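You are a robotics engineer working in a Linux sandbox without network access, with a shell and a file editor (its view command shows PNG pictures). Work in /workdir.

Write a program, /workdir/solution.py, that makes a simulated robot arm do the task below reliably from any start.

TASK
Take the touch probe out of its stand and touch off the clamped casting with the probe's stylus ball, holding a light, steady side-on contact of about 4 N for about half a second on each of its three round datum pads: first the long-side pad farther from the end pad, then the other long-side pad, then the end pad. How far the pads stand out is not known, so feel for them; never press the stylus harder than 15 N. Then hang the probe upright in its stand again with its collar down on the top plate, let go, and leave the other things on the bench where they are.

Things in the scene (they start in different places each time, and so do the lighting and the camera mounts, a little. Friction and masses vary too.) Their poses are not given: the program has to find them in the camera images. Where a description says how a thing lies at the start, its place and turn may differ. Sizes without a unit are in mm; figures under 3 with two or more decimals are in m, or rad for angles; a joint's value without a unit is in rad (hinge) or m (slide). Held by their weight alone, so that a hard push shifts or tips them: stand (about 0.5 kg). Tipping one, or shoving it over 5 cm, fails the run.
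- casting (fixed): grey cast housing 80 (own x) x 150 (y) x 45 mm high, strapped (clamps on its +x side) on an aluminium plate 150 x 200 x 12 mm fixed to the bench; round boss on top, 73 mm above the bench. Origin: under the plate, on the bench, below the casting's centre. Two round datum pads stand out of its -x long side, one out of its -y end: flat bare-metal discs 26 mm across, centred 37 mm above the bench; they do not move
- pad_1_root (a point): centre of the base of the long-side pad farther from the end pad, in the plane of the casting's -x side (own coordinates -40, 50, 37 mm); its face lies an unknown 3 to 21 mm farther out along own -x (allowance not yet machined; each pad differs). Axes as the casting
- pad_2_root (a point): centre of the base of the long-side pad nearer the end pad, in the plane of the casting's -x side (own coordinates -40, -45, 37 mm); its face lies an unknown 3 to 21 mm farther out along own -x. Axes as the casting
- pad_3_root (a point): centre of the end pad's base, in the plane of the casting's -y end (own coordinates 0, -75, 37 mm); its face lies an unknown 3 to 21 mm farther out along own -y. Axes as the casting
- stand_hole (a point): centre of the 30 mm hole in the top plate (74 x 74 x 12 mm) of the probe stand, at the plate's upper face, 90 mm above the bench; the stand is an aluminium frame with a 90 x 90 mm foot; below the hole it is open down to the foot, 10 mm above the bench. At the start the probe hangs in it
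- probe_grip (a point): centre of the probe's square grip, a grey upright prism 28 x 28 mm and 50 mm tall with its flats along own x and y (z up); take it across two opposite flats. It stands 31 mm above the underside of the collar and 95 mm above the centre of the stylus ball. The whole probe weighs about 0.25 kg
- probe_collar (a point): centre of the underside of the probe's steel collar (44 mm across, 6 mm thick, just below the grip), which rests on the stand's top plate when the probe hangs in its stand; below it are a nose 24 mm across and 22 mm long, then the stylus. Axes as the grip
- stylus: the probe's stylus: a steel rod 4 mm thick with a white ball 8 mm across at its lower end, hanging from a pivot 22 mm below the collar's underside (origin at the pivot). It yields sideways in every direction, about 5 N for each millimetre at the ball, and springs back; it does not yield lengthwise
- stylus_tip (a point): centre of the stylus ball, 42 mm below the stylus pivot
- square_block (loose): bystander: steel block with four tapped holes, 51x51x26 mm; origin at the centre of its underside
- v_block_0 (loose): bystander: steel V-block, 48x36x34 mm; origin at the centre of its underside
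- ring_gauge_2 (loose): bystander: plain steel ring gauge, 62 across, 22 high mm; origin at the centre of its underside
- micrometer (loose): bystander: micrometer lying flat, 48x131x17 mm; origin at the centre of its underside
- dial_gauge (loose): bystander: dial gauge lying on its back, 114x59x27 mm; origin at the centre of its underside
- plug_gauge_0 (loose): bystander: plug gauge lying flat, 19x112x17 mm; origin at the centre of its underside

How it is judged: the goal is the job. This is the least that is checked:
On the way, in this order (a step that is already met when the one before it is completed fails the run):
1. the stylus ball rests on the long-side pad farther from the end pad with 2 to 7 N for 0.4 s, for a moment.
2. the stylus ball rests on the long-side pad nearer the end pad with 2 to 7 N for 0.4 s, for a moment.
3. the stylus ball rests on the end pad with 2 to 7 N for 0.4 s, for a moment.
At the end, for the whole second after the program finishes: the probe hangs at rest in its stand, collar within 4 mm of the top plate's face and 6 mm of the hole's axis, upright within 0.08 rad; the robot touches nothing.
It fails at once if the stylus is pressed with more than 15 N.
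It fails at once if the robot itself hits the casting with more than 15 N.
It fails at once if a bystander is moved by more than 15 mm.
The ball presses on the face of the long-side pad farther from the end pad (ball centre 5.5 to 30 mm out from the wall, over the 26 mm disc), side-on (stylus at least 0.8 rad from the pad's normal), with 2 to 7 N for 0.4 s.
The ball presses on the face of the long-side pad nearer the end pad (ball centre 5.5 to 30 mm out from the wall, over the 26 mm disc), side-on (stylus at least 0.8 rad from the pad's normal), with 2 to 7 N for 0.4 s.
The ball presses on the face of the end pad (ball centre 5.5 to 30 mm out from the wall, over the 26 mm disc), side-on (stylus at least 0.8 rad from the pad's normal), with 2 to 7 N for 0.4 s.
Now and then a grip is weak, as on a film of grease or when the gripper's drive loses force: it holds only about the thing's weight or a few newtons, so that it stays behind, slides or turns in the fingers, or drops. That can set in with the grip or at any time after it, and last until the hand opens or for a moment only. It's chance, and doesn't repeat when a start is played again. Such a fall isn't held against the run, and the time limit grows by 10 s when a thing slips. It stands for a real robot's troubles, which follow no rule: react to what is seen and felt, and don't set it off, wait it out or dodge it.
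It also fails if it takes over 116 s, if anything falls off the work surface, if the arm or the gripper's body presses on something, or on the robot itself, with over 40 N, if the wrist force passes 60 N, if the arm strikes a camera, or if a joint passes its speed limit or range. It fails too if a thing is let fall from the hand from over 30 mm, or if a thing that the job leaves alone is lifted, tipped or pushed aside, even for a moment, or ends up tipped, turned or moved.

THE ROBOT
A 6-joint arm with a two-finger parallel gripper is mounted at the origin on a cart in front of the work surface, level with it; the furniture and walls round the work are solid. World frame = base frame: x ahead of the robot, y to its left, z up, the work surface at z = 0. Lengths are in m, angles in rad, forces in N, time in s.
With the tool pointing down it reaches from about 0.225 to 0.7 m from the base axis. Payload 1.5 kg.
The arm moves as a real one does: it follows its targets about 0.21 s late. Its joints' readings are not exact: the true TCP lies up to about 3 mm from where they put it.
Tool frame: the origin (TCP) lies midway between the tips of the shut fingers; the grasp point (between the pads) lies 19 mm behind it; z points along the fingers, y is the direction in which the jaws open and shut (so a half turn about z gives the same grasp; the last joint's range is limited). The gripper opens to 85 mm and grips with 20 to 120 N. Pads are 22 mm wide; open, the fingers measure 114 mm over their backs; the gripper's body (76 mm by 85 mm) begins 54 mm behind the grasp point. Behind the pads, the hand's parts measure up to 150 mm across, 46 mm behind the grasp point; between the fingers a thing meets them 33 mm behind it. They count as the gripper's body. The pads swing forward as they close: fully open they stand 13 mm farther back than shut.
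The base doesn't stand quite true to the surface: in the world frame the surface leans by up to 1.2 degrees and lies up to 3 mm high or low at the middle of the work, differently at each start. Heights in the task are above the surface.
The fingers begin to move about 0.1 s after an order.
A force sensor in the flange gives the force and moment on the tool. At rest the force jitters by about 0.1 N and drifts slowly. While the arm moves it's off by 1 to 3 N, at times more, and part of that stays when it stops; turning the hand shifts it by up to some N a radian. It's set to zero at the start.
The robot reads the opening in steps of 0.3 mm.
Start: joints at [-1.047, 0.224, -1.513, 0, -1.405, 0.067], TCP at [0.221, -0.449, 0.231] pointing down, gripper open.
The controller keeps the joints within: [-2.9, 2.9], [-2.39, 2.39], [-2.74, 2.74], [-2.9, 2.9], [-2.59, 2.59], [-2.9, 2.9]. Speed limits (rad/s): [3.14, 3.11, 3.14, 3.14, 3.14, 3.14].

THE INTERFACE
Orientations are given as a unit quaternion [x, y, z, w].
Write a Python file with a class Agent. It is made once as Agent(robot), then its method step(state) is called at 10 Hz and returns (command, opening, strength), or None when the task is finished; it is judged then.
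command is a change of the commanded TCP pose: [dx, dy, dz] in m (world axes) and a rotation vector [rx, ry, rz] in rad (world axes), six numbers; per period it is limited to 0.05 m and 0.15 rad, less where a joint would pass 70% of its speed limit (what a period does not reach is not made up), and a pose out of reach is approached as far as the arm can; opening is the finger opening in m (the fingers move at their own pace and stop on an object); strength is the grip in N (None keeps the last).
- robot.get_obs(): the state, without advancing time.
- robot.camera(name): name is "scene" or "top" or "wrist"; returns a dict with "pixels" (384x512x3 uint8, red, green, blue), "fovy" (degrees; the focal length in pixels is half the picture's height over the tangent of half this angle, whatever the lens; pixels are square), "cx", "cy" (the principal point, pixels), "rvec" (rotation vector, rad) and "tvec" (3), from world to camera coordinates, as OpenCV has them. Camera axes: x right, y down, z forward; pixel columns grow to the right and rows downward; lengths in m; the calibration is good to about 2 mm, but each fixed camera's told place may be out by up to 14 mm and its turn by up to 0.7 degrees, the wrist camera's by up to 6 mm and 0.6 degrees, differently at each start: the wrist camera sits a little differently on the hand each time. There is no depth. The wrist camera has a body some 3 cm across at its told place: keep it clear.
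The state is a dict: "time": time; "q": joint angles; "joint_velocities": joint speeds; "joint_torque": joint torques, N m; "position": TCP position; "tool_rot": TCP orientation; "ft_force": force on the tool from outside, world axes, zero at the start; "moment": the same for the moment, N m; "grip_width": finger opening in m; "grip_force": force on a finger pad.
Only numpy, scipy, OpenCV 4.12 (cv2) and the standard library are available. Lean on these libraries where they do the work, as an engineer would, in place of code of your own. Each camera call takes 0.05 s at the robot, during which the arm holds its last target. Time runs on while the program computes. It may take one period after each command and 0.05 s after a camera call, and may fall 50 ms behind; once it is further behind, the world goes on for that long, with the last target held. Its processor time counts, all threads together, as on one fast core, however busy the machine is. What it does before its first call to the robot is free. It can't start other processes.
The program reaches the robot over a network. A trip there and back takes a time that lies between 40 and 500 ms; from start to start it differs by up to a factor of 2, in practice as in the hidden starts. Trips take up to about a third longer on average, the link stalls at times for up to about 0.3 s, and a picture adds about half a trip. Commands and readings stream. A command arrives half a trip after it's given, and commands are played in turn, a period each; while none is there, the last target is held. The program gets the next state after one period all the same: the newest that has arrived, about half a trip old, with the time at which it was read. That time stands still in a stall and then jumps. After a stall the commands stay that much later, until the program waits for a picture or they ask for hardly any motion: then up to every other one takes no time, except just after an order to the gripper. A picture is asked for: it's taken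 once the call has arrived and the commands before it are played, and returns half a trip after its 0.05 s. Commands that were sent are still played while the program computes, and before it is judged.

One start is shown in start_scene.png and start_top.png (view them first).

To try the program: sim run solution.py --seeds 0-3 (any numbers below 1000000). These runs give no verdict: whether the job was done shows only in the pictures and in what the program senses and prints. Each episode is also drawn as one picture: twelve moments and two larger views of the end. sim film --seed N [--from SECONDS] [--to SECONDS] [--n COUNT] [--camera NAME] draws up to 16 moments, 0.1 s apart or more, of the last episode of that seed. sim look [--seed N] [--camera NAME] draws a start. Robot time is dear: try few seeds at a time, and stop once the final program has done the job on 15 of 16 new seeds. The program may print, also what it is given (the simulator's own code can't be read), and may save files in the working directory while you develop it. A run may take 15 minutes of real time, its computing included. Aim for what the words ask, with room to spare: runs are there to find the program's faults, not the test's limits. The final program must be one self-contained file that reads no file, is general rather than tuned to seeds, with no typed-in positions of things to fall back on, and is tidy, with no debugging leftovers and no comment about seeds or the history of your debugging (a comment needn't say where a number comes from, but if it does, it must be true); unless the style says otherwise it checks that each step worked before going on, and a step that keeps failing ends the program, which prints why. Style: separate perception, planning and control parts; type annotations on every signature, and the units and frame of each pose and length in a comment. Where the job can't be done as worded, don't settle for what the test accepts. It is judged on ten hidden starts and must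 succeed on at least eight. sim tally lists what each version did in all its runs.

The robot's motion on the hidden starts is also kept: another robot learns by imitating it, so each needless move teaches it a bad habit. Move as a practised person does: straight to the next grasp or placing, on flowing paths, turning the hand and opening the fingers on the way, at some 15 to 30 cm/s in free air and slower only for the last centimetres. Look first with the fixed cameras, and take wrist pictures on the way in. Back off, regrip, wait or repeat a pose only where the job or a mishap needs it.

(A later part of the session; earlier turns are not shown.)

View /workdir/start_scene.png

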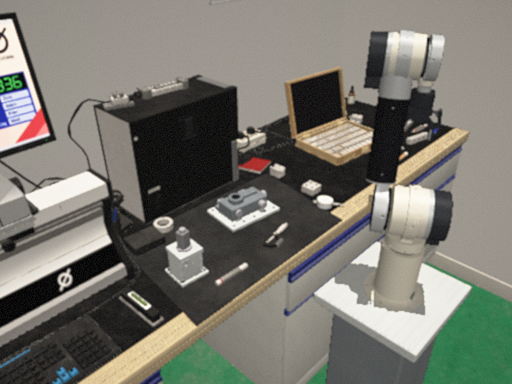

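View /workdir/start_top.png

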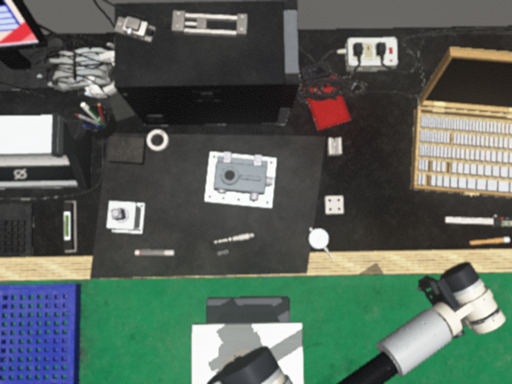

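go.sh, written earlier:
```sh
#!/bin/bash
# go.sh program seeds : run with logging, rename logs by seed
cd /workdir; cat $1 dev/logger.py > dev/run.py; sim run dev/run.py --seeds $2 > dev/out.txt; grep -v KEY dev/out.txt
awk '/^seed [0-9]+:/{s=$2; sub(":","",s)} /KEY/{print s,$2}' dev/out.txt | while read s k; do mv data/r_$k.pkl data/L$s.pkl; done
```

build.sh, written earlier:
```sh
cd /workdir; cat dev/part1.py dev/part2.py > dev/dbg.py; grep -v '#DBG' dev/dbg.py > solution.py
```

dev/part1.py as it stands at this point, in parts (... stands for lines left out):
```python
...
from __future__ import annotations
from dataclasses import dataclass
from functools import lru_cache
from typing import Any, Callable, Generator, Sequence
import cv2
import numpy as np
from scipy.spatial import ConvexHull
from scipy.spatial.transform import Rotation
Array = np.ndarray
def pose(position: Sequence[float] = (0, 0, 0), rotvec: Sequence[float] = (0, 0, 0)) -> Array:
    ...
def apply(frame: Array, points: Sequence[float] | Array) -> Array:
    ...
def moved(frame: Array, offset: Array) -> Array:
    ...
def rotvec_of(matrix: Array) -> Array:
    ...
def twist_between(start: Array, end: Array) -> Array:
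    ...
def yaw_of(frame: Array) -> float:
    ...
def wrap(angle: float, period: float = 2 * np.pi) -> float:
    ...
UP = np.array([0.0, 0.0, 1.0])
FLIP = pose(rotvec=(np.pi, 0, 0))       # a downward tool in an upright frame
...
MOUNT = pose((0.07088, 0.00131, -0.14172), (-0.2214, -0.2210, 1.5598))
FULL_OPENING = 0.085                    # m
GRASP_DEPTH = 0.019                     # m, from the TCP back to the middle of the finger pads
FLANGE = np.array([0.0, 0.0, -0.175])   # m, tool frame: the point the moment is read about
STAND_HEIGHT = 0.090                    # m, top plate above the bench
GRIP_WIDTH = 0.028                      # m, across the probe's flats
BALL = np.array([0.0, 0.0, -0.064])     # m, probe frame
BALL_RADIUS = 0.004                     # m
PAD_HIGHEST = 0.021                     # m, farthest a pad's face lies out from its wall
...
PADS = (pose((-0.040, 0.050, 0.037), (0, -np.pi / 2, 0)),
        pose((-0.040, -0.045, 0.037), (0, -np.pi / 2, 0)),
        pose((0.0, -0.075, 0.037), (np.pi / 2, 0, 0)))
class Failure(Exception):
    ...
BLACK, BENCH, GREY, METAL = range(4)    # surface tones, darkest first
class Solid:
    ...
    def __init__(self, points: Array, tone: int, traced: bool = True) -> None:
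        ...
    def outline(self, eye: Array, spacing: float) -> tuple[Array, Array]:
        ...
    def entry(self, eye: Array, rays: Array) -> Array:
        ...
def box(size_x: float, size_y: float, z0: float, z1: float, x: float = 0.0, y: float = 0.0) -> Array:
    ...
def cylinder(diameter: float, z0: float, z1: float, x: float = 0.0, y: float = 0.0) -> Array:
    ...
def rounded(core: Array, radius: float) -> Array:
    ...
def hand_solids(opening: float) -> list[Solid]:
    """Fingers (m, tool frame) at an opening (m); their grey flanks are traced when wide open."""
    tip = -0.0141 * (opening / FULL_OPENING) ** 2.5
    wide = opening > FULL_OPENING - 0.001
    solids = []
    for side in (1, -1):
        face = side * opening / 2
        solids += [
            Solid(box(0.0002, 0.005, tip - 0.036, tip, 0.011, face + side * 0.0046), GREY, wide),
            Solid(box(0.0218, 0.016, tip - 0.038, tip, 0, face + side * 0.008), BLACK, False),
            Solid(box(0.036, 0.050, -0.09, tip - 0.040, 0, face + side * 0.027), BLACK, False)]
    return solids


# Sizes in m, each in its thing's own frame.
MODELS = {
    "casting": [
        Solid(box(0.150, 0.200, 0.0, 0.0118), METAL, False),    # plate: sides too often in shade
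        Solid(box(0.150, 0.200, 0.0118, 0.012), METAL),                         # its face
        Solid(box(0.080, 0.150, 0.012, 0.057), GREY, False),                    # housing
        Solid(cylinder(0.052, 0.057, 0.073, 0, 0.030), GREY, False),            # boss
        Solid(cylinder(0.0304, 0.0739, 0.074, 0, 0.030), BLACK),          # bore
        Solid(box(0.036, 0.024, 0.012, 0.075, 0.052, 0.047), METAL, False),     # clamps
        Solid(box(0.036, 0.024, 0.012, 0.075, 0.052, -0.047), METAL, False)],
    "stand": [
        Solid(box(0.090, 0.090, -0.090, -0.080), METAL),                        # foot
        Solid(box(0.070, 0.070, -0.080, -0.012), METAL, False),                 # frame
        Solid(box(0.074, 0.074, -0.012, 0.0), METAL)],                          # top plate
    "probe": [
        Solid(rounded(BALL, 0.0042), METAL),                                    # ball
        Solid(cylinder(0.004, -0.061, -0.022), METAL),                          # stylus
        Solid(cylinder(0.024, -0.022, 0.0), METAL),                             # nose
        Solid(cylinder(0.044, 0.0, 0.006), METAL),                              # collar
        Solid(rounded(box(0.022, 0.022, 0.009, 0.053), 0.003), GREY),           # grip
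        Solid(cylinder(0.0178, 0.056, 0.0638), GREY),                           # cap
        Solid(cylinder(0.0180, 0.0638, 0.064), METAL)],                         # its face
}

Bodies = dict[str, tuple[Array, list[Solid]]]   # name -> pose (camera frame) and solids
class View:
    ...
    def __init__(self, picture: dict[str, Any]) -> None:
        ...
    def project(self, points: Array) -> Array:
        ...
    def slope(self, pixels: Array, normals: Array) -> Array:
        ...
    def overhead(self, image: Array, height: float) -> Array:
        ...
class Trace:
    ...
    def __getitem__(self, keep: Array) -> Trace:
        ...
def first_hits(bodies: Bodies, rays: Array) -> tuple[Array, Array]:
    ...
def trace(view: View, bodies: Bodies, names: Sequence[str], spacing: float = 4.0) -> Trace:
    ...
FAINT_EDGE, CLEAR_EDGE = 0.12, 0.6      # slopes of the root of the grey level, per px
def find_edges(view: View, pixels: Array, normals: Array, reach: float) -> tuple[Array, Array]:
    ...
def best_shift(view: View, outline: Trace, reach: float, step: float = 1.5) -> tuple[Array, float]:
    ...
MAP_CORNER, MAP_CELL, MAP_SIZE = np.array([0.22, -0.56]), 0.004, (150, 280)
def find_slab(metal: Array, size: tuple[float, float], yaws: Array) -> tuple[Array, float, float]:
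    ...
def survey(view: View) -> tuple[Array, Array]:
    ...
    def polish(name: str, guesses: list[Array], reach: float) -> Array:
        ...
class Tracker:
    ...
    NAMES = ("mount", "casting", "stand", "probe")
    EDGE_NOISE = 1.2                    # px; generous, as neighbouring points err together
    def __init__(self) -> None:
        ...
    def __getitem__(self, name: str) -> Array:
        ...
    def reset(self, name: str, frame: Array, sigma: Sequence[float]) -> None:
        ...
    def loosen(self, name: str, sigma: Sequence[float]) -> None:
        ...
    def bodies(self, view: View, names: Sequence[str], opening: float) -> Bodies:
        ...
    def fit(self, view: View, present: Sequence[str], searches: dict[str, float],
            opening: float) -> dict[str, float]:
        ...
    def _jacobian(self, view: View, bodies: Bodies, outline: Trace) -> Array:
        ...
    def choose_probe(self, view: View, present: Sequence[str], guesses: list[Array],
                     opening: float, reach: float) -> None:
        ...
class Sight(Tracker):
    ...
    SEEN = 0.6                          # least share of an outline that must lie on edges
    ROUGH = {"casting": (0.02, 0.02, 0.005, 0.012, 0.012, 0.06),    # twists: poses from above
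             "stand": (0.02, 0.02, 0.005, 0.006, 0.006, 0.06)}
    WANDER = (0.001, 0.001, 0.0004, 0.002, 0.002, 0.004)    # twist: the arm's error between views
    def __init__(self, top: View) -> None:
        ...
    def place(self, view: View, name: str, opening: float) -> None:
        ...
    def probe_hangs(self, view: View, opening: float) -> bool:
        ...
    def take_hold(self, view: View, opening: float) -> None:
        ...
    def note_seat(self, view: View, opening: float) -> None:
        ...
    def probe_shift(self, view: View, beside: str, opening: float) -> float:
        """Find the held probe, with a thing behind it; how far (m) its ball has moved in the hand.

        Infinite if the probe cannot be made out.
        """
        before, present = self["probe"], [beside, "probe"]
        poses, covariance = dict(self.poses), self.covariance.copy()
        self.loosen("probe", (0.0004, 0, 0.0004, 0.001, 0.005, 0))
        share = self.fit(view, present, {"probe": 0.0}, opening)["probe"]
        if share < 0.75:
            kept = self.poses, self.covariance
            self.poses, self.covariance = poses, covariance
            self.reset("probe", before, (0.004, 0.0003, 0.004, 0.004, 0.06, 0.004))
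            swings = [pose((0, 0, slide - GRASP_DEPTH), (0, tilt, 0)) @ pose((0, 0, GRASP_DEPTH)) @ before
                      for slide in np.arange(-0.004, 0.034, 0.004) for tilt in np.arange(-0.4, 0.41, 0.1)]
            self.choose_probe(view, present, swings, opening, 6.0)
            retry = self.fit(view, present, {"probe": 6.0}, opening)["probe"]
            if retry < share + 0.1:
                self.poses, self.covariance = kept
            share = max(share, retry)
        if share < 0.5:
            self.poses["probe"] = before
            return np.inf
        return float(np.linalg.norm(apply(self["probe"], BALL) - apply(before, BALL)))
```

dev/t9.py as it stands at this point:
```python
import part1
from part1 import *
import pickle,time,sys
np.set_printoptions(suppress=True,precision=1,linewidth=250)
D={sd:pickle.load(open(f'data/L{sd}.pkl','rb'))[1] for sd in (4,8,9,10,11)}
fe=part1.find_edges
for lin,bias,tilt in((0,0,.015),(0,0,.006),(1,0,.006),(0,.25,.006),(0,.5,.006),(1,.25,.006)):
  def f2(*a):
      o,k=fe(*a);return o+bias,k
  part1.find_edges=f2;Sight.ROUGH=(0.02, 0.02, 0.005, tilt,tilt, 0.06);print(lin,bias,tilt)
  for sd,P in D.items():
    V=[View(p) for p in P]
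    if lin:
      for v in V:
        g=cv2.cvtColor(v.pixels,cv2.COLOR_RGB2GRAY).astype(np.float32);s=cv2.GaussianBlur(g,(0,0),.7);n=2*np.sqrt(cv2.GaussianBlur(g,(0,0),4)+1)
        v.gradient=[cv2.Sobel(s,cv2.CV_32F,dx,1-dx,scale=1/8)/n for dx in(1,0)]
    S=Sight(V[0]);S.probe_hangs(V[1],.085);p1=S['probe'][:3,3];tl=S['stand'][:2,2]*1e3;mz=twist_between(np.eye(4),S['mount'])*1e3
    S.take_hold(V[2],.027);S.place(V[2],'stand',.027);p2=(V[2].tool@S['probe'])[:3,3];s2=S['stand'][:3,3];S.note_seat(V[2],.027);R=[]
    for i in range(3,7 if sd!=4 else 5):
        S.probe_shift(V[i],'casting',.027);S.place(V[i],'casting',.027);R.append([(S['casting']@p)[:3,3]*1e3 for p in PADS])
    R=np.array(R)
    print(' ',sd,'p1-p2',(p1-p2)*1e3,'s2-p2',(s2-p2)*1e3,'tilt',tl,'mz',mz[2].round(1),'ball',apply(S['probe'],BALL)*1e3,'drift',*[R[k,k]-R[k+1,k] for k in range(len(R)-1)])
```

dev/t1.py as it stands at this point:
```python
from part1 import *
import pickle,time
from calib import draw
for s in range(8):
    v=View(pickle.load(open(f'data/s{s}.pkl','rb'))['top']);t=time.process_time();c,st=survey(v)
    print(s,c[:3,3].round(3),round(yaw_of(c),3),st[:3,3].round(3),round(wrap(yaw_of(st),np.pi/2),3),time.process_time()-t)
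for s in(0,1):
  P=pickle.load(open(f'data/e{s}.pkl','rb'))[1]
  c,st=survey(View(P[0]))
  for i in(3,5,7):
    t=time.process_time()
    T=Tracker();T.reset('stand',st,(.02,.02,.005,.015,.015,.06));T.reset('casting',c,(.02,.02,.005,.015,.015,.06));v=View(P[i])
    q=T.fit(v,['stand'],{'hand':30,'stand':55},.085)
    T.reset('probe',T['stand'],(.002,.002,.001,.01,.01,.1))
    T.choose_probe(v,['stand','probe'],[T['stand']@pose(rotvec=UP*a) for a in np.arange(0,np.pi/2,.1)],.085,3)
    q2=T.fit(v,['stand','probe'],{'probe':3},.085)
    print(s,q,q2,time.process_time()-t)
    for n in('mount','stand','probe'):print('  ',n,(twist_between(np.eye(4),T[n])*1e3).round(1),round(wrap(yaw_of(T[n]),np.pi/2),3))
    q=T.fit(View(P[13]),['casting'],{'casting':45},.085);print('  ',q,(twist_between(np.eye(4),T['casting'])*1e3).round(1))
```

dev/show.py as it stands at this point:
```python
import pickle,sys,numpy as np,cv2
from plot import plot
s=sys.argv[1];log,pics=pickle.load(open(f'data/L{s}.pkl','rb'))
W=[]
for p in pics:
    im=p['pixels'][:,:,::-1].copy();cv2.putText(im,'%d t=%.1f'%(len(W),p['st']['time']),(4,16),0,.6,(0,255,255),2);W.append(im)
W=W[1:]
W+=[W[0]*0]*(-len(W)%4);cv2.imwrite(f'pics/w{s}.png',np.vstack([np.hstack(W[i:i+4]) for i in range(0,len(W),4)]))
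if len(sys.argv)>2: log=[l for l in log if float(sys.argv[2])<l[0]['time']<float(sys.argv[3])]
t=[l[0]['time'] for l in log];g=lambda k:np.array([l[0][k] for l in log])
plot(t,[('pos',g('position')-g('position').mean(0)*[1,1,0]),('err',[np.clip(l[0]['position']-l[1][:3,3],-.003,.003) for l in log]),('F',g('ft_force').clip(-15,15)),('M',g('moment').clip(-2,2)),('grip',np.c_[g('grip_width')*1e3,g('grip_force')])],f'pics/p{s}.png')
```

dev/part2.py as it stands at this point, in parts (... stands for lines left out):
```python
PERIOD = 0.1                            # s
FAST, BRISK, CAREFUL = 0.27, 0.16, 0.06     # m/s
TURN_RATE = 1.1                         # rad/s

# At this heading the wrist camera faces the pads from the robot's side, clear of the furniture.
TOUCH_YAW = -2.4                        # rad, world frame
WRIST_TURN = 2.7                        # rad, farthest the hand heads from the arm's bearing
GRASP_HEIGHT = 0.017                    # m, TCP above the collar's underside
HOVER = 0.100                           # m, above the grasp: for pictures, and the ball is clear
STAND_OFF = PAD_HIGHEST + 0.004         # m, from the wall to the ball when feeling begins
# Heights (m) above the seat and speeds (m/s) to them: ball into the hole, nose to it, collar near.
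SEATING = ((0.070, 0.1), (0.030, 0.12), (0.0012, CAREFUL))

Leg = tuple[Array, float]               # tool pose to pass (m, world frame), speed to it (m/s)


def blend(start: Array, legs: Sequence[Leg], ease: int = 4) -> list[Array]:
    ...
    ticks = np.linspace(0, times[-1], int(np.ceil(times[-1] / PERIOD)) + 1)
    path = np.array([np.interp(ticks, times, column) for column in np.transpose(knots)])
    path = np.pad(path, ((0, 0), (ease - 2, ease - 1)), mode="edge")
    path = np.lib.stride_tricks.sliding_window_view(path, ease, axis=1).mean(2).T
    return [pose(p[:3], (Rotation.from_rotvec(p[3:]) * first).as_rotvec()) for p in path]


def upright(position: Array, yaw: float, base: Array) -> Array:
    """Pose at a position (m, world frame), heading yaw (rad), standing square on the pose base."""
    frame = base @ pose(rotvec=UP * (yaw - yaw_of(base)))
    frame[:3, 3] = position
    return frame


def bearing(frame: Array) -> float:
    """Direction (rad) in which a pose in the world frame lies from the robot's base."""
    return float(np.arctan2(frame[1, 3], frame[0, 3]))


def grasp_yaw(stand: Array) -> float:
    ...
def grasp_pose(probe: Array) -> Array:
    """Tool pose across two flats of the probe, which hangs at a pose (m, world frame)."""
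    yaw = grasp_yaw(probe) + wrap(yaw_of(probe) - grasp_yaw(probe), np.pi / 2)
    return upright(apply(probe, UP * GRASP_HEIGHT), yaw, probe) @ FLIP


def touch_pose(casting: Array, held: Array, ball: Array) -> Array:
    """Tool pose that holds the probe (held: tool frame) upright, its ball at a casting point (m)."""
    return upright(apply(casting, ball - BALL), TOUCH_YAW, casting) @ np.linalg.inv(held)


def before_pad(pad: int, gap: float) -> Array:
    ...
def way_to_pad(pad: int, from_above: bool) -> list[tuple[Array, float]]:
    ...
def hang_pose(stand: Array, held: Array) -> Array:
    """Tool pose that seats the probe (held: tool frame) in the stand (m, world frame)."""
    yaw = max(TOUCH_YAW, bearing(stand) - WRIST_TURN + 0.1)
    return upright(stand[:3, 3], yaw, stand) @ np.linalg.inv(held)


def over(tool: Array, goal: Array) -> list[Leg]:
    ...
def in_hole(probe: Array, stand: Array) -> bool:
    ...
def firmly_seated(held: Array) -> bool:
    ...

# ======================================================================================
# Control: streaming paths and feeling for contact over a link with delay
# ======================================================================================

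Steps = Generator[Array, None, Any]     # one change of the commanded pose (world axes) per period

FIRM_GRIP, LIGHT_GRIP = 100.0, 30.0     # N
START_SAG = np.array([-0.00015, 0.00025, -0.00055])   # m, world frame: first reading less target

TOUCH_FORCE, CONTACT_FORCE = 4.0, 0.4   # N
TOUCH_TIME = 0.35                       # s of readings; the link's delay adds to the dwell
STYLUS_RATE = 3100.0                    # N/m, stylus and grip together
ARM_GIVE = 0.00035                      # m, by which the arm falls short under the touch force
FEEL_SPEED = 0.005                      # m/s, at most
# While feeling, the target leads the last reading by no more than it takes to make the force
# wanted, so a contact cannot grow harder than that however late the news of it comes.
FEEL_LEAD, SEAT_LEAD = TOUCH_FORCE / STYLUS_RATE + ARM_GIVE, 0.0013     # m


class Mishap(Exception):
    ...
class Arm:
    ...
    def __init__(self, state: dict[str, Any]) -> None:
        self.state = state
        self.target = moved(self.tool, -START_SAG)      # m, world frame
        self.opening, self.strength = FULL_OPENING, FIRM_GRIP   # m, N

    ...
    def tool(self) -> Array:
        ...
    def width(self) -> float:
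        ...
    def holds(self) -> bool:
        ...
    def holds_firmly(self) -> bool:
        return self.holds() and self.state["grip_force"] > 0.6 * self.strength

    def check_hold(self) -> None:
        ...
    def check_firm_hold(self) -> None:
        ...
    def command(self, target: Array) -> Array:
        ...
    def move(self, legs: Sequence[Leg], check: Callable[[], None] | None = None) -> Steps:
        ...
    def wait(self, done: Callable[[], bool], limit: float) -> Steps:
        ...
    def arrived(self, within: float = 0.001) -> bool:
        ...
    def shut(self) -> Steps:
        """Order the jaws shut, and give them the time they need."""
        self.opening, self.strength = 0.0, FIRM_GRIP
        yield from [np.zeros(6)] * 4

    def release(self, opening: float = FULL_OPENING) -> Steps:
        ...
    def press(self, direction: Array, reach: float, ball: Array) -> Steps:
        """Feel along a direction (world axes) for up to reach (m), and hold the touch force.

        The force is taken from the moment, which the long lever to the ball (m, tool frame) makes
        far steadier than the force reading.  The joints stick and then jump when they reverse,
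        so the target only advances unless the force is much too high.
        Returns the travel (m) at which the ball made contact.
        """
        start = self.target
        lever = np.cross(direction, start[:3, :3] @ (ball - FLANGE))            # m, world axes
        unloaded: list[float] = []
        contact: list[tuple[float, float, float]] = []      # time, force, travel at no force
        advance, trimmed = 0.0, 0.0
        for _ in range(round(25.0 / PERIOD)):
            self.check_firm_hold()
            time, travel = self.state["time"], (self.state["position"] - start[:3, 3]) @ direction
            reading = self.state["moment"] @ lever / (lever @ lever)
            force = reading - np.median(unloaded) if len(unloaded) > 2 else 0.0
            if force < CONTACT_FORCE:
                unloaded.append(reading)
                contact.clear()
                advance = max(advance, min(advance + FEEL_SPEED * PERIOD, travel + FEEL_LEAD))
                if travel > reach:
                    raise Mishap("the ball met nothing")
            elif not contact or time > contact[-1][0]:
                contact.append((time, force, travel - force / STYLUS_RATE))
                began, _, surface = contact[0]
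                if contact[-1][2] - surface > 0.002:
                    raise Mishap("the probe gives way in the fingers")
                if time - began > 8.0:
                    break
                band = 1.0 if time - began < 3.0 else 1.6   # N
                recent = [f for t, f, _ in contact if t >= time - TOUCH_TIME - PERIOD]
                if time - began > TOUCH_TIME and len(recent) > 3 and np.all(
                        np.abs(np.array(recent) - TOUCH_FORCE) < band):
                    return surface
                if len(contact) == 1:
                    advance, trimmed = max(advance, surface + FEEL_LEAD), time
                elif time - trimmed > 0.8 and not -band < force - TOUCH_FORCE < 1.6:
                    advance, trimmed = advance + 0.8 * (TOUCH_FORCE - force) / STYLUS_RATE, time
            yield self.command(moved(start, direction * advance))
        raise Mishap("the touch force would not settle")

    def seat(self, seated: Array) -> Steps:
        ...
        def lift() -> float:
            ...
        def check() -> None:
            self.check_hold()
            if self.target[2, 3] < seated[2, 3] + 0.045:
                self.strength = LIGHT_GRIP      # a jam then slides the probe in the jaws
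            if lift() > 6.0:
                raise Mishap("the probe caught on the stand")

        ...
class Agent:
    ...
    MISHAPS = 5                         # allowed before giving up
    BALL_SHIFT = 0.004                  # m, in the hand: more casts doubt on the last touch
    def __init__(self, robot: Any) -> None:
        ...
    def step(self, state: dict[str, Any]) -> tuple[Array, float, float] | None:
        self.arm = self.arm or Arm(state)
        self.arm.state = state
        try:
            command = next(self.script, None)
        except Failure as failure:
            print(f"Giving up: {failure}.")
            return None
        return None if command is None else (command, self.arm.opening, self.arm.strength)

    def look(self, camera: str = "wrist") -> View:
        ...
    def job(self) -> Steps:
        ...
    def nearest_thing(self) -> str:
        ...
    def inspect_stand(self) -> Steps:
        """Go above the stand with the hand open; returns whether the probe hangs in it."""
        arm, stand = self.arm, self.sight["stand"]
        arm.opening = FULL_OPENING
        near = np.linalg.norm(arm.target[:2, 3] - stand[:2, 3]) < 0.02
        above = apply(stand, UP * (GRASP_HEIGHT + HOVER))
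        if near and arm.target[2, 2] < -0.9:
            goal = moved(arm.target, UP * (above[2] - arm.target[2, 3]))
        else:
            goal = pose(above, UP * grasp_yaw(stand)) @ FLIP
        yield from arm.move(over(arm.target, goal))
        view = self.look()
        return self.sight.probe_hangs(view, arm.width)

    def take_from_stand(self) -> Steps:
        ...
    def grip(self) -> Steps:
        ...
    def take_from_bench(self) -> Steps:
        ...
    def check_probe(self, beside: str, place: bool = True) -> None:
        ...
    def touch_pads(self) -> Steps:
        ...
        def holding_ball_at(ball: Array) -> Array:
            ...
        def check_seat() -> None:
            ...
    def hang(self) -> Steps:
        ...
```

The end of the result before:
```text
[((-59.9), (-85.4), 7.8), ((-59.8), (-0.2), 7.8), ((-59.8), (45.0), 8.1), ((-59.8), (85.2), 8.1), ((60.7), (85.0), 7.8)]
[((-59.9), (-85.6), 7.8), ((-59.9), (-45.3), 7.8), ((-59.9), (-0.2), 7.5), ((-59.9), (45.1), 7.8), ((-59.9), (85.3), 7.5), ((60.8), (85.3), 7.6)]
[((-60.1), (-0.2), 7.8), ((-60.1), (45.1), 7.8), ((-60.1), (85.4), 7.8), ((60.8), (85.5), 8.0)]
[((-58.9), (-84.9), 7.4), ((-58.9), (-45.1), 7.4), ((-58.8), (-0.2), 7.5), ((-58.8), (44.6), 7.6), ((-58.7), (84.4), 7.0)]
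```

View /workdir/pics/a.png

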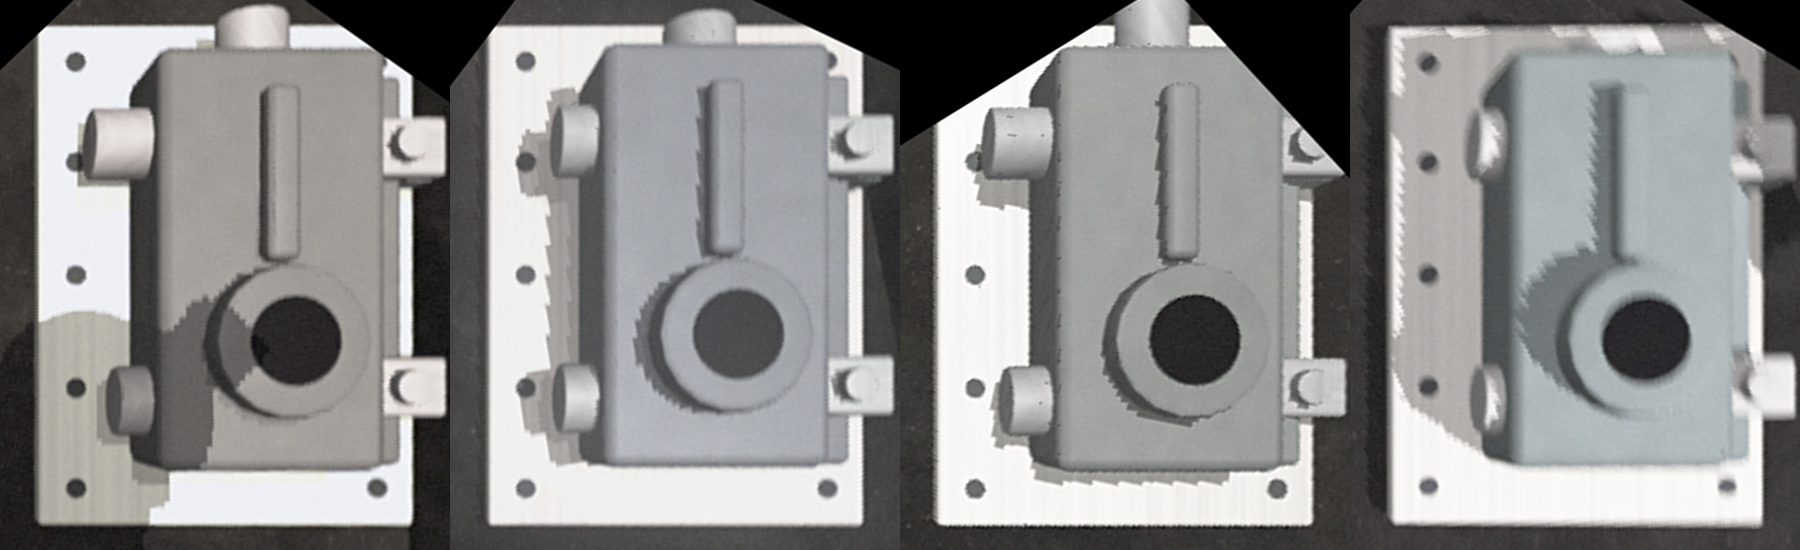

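```bash
cd /workdir; python3 - <<'E'
s=open('dev/part1.py').read()
s=s.replace('''# its face
        Solid(box(0.080''','''# its face
        *(Solid(cylinder(0.008, 0.012, 0.0122, -0.060, y), BLACK)               # tapped holes
          for y in (-0.085, -0.045, 0.0, 0.045, 0.085)),
        Solid(box(0.080''')
open('dev/part1.py','w').write(s)
s=open('dev/t9.py').read()
s=s.replace("((0,0,.015),(0,0,.006),(1,0,.006),(0,.25,.006),(0,.5,.006),(1,.25,.006))","((0,0,.006),)").replace("Sight.ROUGH=(0.02, 0.02, 0.005, tilt,tilt, 0.06);","").replace("for sd,P in D.items():","f=Tracker.fit\n  def ff(*a):\n    r=f(*a);print({k:round(v,2) for k,v in r.items()},end='');return r\n  Tracker.fit=ff\n  for sd,P in D.items():").replace("print(' ',sd","print('\\n ',sd")
open('dev/t9.py','w').write(s)
E
python3 dev/t9.py; python3 - <<'E'
import sys;sys.path.insert(0,'dev')
from part1 import *
import pickle
for s in range(12):
    try:v=View(pickle.load(open(f'data/s{s}.pkl','rb'))['top'])
    except: v=View(pickle.load(open(f'data/L{s}.pkl','rb'))[1][0])
    c,st=survey(v);print(s,c[:3,3].round(3),round(yaw_of(c),3),st[:3,3].round(3),best_shift(v,trace(v,{'casting':(np.linalg.inv(v.camera)@c,MODELS['casting'])},['casting'],2.),1,.5)[1],best_shift(v,trace(v,{'casting':(np.linalg.inv(v.camera)@c@pose(rotvec=UP*np.pi),MODELS['casting'])},['casting'],2.),2,.5)[1],best_shift(v,trace(v,{'stand':(np.linalg.inv(v.camera)@st,MODELS['stand'])},['stand'],2.),1,.5)[1])
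E
```

```text
0 0 0.006
{'stand': 0.95, 'hand': 0.93}{'probe': 0.97}{'probe': 0.98}{'stand': 1.0}{'stand': 1.0}{'probe': 0.89}{'casting': 0.97}{'probe': 0.95}{'casting': 0.94}
  4 p1-p2 [ 0.  -0.5  1.9] s2-p2 [-0.9 -0.7  2.2] tilt [ 2.7 -1.3] mz -2.8 ball [ 0.5 -0.1 84. ] drift [ 1.2 -0.5  0. ]
{'stand': 0.93, 'hand': 0.94}{'probe': 0.99}{'probe': 1.0}{'stand': 1.0}{'stand': 1.0}{'probe': 0.94}{'casting': 0.95}{'probe': 0.97}{'casting': 0.95}{'probe': 0.92}{'casting': 0.99}{'probe': 0.84}{'casting': 0.98}
  8 p1-p2 [ 0.1 -0.6  2.3] s2-p2 [-0.4 -0.7  1.8] tilt [ 4.2 -1.9] mz 1.5 ball [ 0.3  0.1 84.5] drift [ 0.4 -1.4  0.6] [1.  0.2 0.1] [ 0.6 -0.3 -0.2]
{'stand': 0.95, 'hand': 0.92}{'probe': 0.95}{'probe': 0.91}{'stand': 0.94}{'stand': 0.99}{'probe': 0.73}{'probe': 0.79}{'casting': 0.95}{'probe': 0.92}{'casting': 0.93}{'probe': 0.86}{'casting': 0.99}{'probe': 0.74}{'probe': 0.77}{'casting': 1.0}
  9 p1-p2 [ 1.2 -1.2  2.3] s2-p2 [-0.  -0.8  1.4] tilt [-1.4 -1.6] mz 2.3 ball [-1.5 -0.7 86.2] drift [ 0.5 -1.7  0.5] [ 1.   0.2 -0.2] [ 0.9 -0.1 -0.3]
{'stand': 0.98, 'hand': 0.93}{'probe': 0.99}{'probe': 1.0}{'stand': 0.99}{'stand': 0.99}{'probe': 0.9}{'casting': 0.94}{'probe': 0.96}{'casting': 0.93}{'probe': 0.96}{'casting': 0.98}{'probe': 0.83}{'casting': 0.95}
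  10 p1-p2 [ 0.3 -1.   1.1] s2-p2 [-0.7 -0.5  1.6] tilt [ 6.7 -3.2] mz -3.0 ball [-0.2 -0.1 82.9] drift [ 1.  -1.4  0. ] [ 1.  -0.4  0.2] [ 0.5 -0.1 -0. ]
{'stand': 0.97, 'hand': 0.92}{'probe': 0.97}{'probe': 0.97}{'stand': 1.0}{'stand': 1.0}{'probe': 0.99}{'casting': 0.95}{'probe': 0.96}{'casting': 0.98}{'probe': 0.94}{'casting': 1.0}{'probe': 0.87}{'casting': 1.0}
  11 p1-p2 [-0.5 -0.2  3.6] s2-p2 [-0.1 -0.6  2. ] tilt [-2.4  1.8] mz -2.2 ball [ 0.2  0.3 85.1] drift [-0.5 -1.3  1.8] [ 0.6  1.4 -0.1] [ 1.1 -0.7 -0.3]
0 [ 0.612 -0.016  0.   ] 0.225 [0.502 0.296 0.09 ] 0.9482943415641785 0.8183053731918335 1.0
1 [0.59  0.064 0.   ] 0.275 [ 0.498 -0.288  0.09 ] 0.9570474624633789 0.8244490027427673 1.0
2 [0.632 0.004 0.   ] -0.092 [0.52  0.282 0.09 ] 0.9463208317756653 0.8251978158950806 0.9863013625144958
3 [0.62  0.034 0.   ] -0.167 [0.506 0.286 0.09 ] 0.9552390575408936 0.841006338596344 0.9959835410118103
4 [0.554 0.02  0.   ] 0.025 [0.466 0.304 0.09 ] 0.9517836570739746 0.8133707642555237 0.9872813820838928
5 [ 0.584 -0.03   0.   ] -0.167 [0.49  0.268 0.09 ] 0.9515346884727478 0.8253065943717957 0.9958201050758362
6 [ 0.548 -0.032  0.   ] -0.067 [0.474 0.278 0.09 ] 0.9616050720214844 0.8319573402404785 1.0
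7 [ 0.626 -0.044  0.   ] -0.092 [ 0.53  -0.274  0.09 ] 0.9549905061721802 0.8162159323692322 1.0
8 [ 0.63  -0.046  0.   ] 0.0 [0.518 0.272 0.09 ] 0.9678621888160706 0.8342949151992798 0.9946691989898682
9 [ 0.632 -0.036  0.   ] 0.175 [0.512 0.28  0.09 ] 0.9449942111968994 0.810187578201294 0.9991722702980042
10 [ 0.576 -0.032  0.   ] -0.192 [0.51  0.234 0.09 ] 0.9317919611930847 0.8217220902442932 0.9995629191398621
11 [0.528 0.056 0.   ] 0.125 [0.434 0.324 0.09 ] 0.9855442047119141 0.8534781336784363 1.0
```

```bash
cd /workdir; python3 - <<'E'
s=open('dev/part2.py').read()
a=s.index("def upright(");b=s.index("def bearing")
s=s[:a]+'''def upright(position: Array, yaw: float) -> Array:
    """Upright pose at a position (m, world frame) with a heading (rad)."""
    return pose(position, UP * yaw)


'''+s[b:]
s=s.replace("GRASP_HEIGHT), yaw, probe)","GRASP_HEIGHT), yaw)").replace("TOUCH_YAW, casting)","TOUCH_YAW)").replace("[:3, 3], yaw, stand)","[:3, 3], yaw)").replace("pose(above, UP * grasp_yaw(stand))","upright(above, grasp_yaw(stand))")
s=s.replace("GRASP_HEIGHT = 0.017","GRASP_HEIGHT = 0.015").replace("PAD_HIGHEST + 0.004 ","PAD_HIGHEST + 0.005 ")
s=s.replace('''            if self.target[2, 3] < seated[2, 3] + 0.045:
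                self.strength = LIGHT_GRIP      # a jam then slides the probe in the jaws
''','').replace("FIRM_GRIP, LIGHT_GRIP = 100.0, 30.0     # N","GRIP_FORCE = 100.0                      # N").replace("self.opening, self.strength = FULL_OPENING, FIRM_GRIP   # m, N","self.opening = FULL_OPENING                     # m").replace("self.opening, self.strength = 0.0, FIRM_GRIP","self.opening = 0.0").replace("self.arm.strength","GRIP_FORCE").replace("self.strength","GRIP_FORCE")
s=s.replace("ARM_GIVE = 0.00035 ","ARM_GIVE = 0.00055 ").replace("t >= time - TOUCH_TIME - PERIOD","t >= time - TOUCH_TIME")
open('dev/part2.py','w').write(s)
s=open('dev/part1.py').read()
s=s.replace("if share < 0.75:","if share < 0.7:")
open('dev/part1.py','w').write(s)
E
sh dev/build.sh; cat dev/dbg.py - > dev/b.py <<'E'
def job(self):
    arm=self.arm;sight=self.sight=Sight(self.look('top'))
    D=lambda p,yaw,t:pose(p,t)@upright((0,0,0),yaw)@FLIP
    yield from arm.move([(D((.45,-.1,.25),-1.5,(0,0,0)),FAST),(D((.48,0,.22),-1.0,(.7,0,0)),FAST),(D((.52,0.05,.22),0,(0,.4,0)),FAST),(D((.45,.1,.25),-.5,(-.7,-.2,0)),FAST),(D((.45,.15,.25),-1,(0,0,0)),FAST)])
    yield from self.inspect_stand();yield from self.take_from_stand()
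    if sight['stand'][1,3]>0:
        o=touch_pose(sight['casting'],sight['probe'],before_pad(0,STAND_OFF)+UP*HOVER)
        yield from arm.move(over(arm.target,o));self.check_probe('casting')
        yield from arm.move([(touch_pose(sight['casting'],sight['probe'],before_pad(0,STAND_OFF)),.1)]);yield from arm.wait(lambda:False,.5)
    else:
        yield from arm.move(over(arm.target,moved(arm.target,np.array([0,.13,.11]))))
    arm.opening=.031;yield from arm.wait(lambda:False,2);self.look()
    p=arm.target[:3,3].copy();p[2]=.2;arm.opening=.085
    yield from arm.move([(D(p,-2,(0,0,0)),FAST)]);yield from arm.wait(lambda:False,.3);self.look();self.look('top');self.look('scene')
Agent.job=job
E
dev/go.sh dev/b.py 0-1; python3 dev/show.py 0; python3 dev/show.py 1
```

```text
seed 0: ran (19.67 s, 0.19 s of it while the program computed)
  peaks (forces smoothed over 0.04 s; joint_speed as a share of its limit): {'wrist_N': 11.0, 'joint_speed': 0.38}
  printed:
    look casting 0.3 [ -1.7   0.1 -17.1   2.   -1.1   0.5] [ 6.051e+02 -2.070e+01 -1.000e-01]
seed 1: ran (17.78 s, 0.21 s of it while the program computed)
  peaks (forces smoothed over 0.04 s; joint_speed as a share of its limit): {'wrist_N': 16.45, 'joint_speed': 0.38}
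  printed:
seed 0 drawn, picture: /workdir/pics/film_22_0.png
seed 1 drawn, picture: /workdir/pics/film_22_1.png
2 run
```

View /workdir/pics/w0.png

View /workdir/pics/w1.png

View /workdir/pics/film_22_0.png

```bash
cd /workdir; cat > dev/kin.py <<'E'
from part1 import *
import pickle
from scipy.optimize import least_squares
np.set_printoptions(suppress=True,precision=4,linewidth=200)
S=[l[0] for sd in(0,1) for l in pickle.load(open(f'data/L{sd}.pkl','rb'))[0]][::3]
Q=np.array([s['q'] for s in S]);P=np.array([s['position'] for s in S]);Rm=Rotation.from_quat([s['tool_rot'] for s in S]);print(Q.min(0),Q.max(0))
import itertools
for sg in itertools.product((1,-1),repeat=2):
    AX=np.array([[0,0,1],[0,1,0],[0,-1,0],[0,0,sg[0]],[0,-1,0],[0,0,sg[1]]],float)
    R=Rotation.identity(len(Q));Rs=[]
    for k in range(6): R=R*Rotation.from_rotvec(Q[:,k:k+1]*AX[k]);Rs.append(R.as_matrix())
    E=(R.inv()*Rm);m=E.mean();e=(E*m.inv()).magnitude().max();print(sg,e,m.as_rotvec())
    if e<.02:
        cols=[np.tile([0,0,1.],(len(Q),1)),Rs[0][:,:,0],Rs[0][:,:,1],Rs[1][:,:,0],Rs[1][:,:,2],Rs[2][:,:,0],Rs[2][:,:,2],Rs[3][:,:,0],Rs[3][:,:,1],Rs[4][:,:,0],Rs[4][:,:,2],Rs[5][:,:,0],Rs[5][:,:,1]]
        A=np.stack(cols,-1).reshape(-1,len(cols));x=np.linalg.lstsq(A,P.ravel(),rcond=None)[0];print(x,abs(A@x-P.ravel()).max())
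E
python3 dev/kin.py
```

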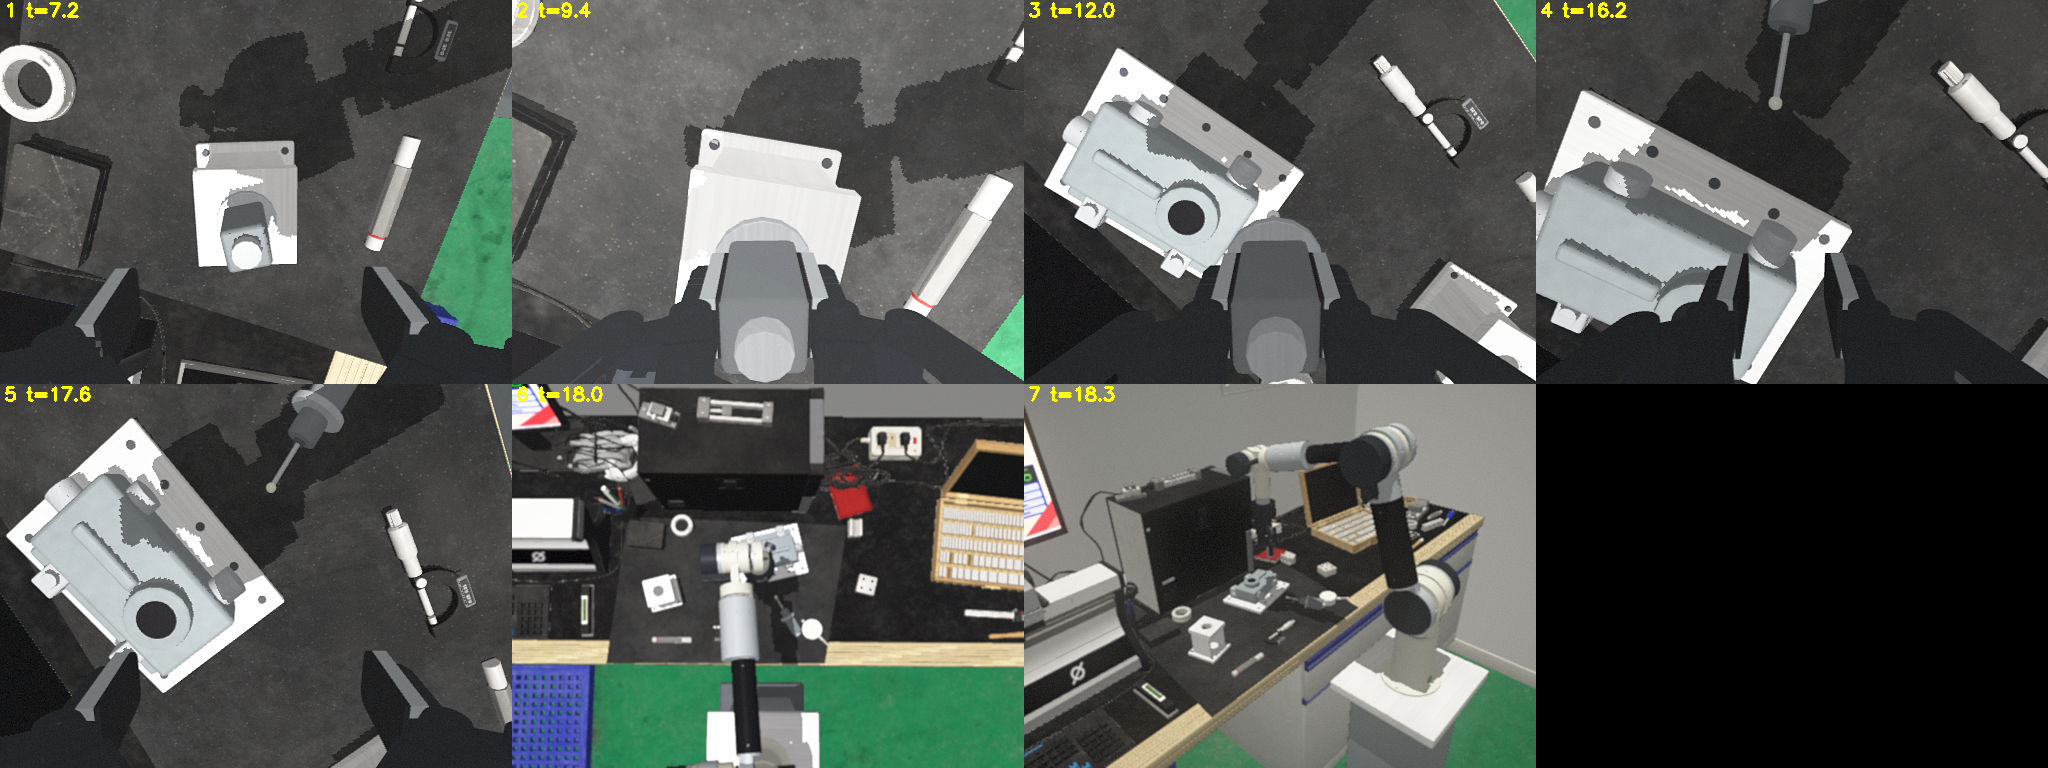

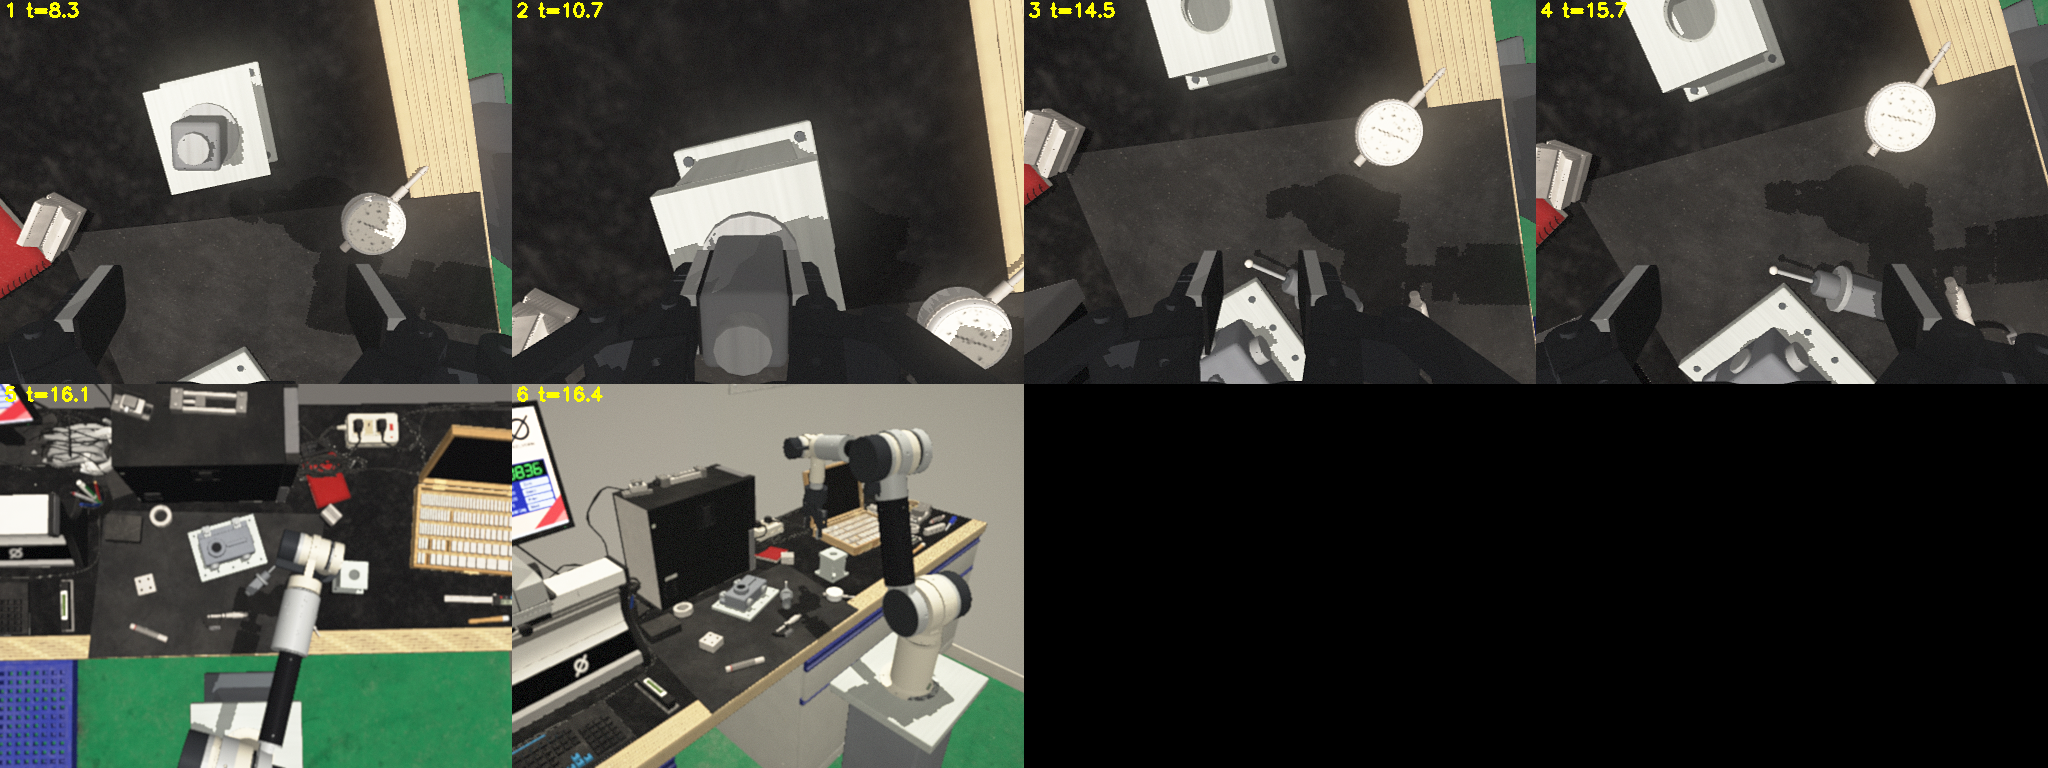

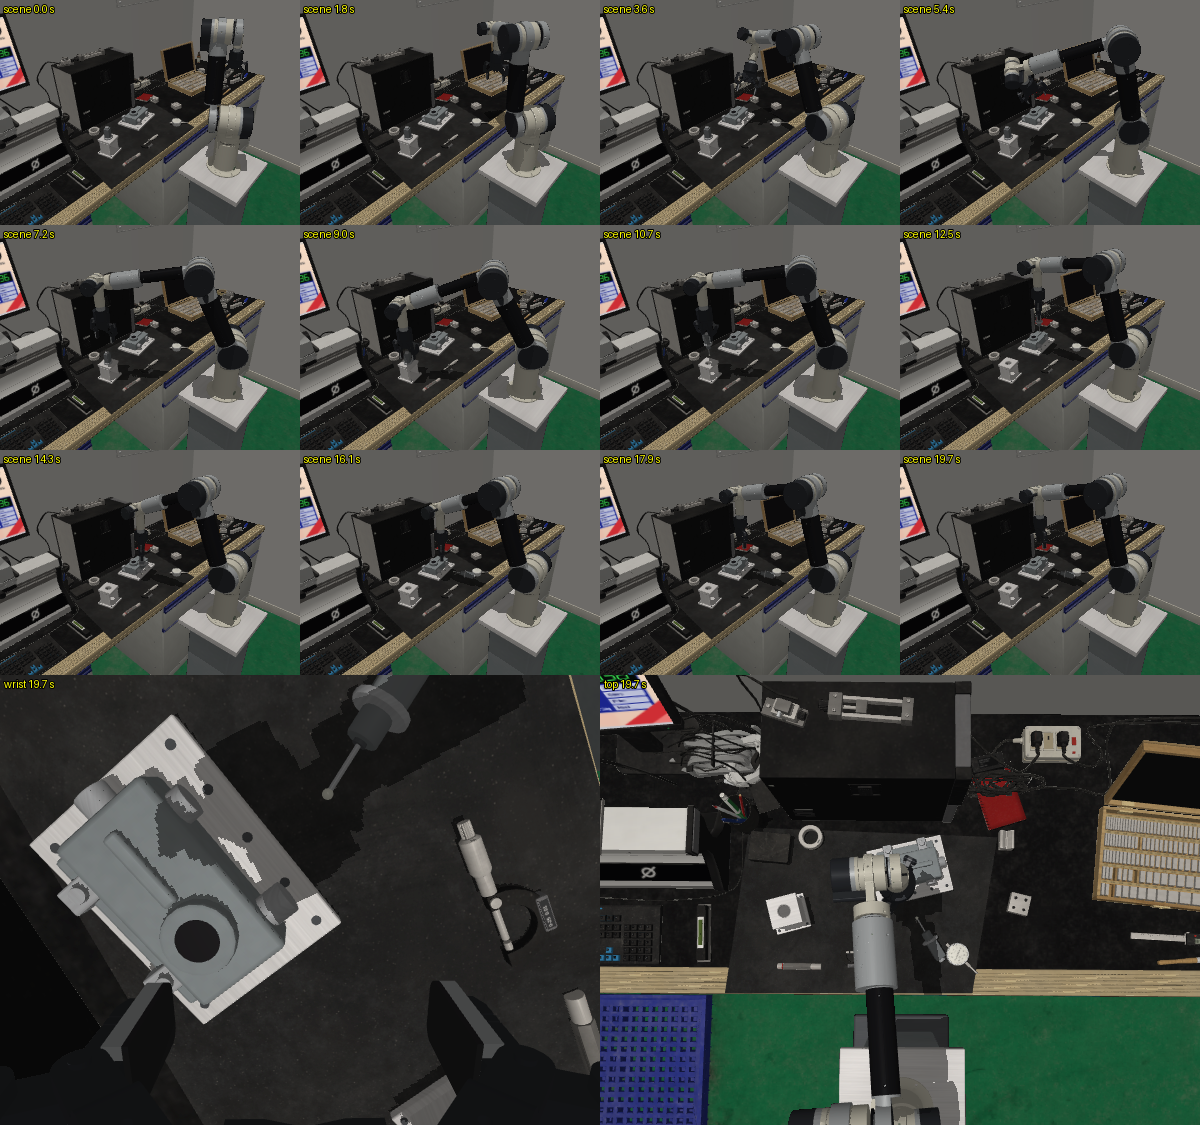

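```text
[-1.0474  0.028  -1.6983 -0.5539 -1.8258  0.0666] [ 0.6425  0.5968 -1.0774  0.5634 -1.1689  2.4924]
(1, 1) 6.288648216367787e-16 [0.     0.     3.1416]
[ 0.2616 -0.      0.0126  0.      0.3573 -0.      0.4255  0.     -0.0459 -0.      0.3084  0.      0.    ] 2.7200464103316335e-15
(1, -1) 2.6818083890532525 [-0.     -0.     -0.3266]
(-1, 1) 1.1058223743595768 [-0.0244  0.0556  3.1353]
(-1, -1) 2.7590737036595923 [-0.      0.0193 -0.2493]
```

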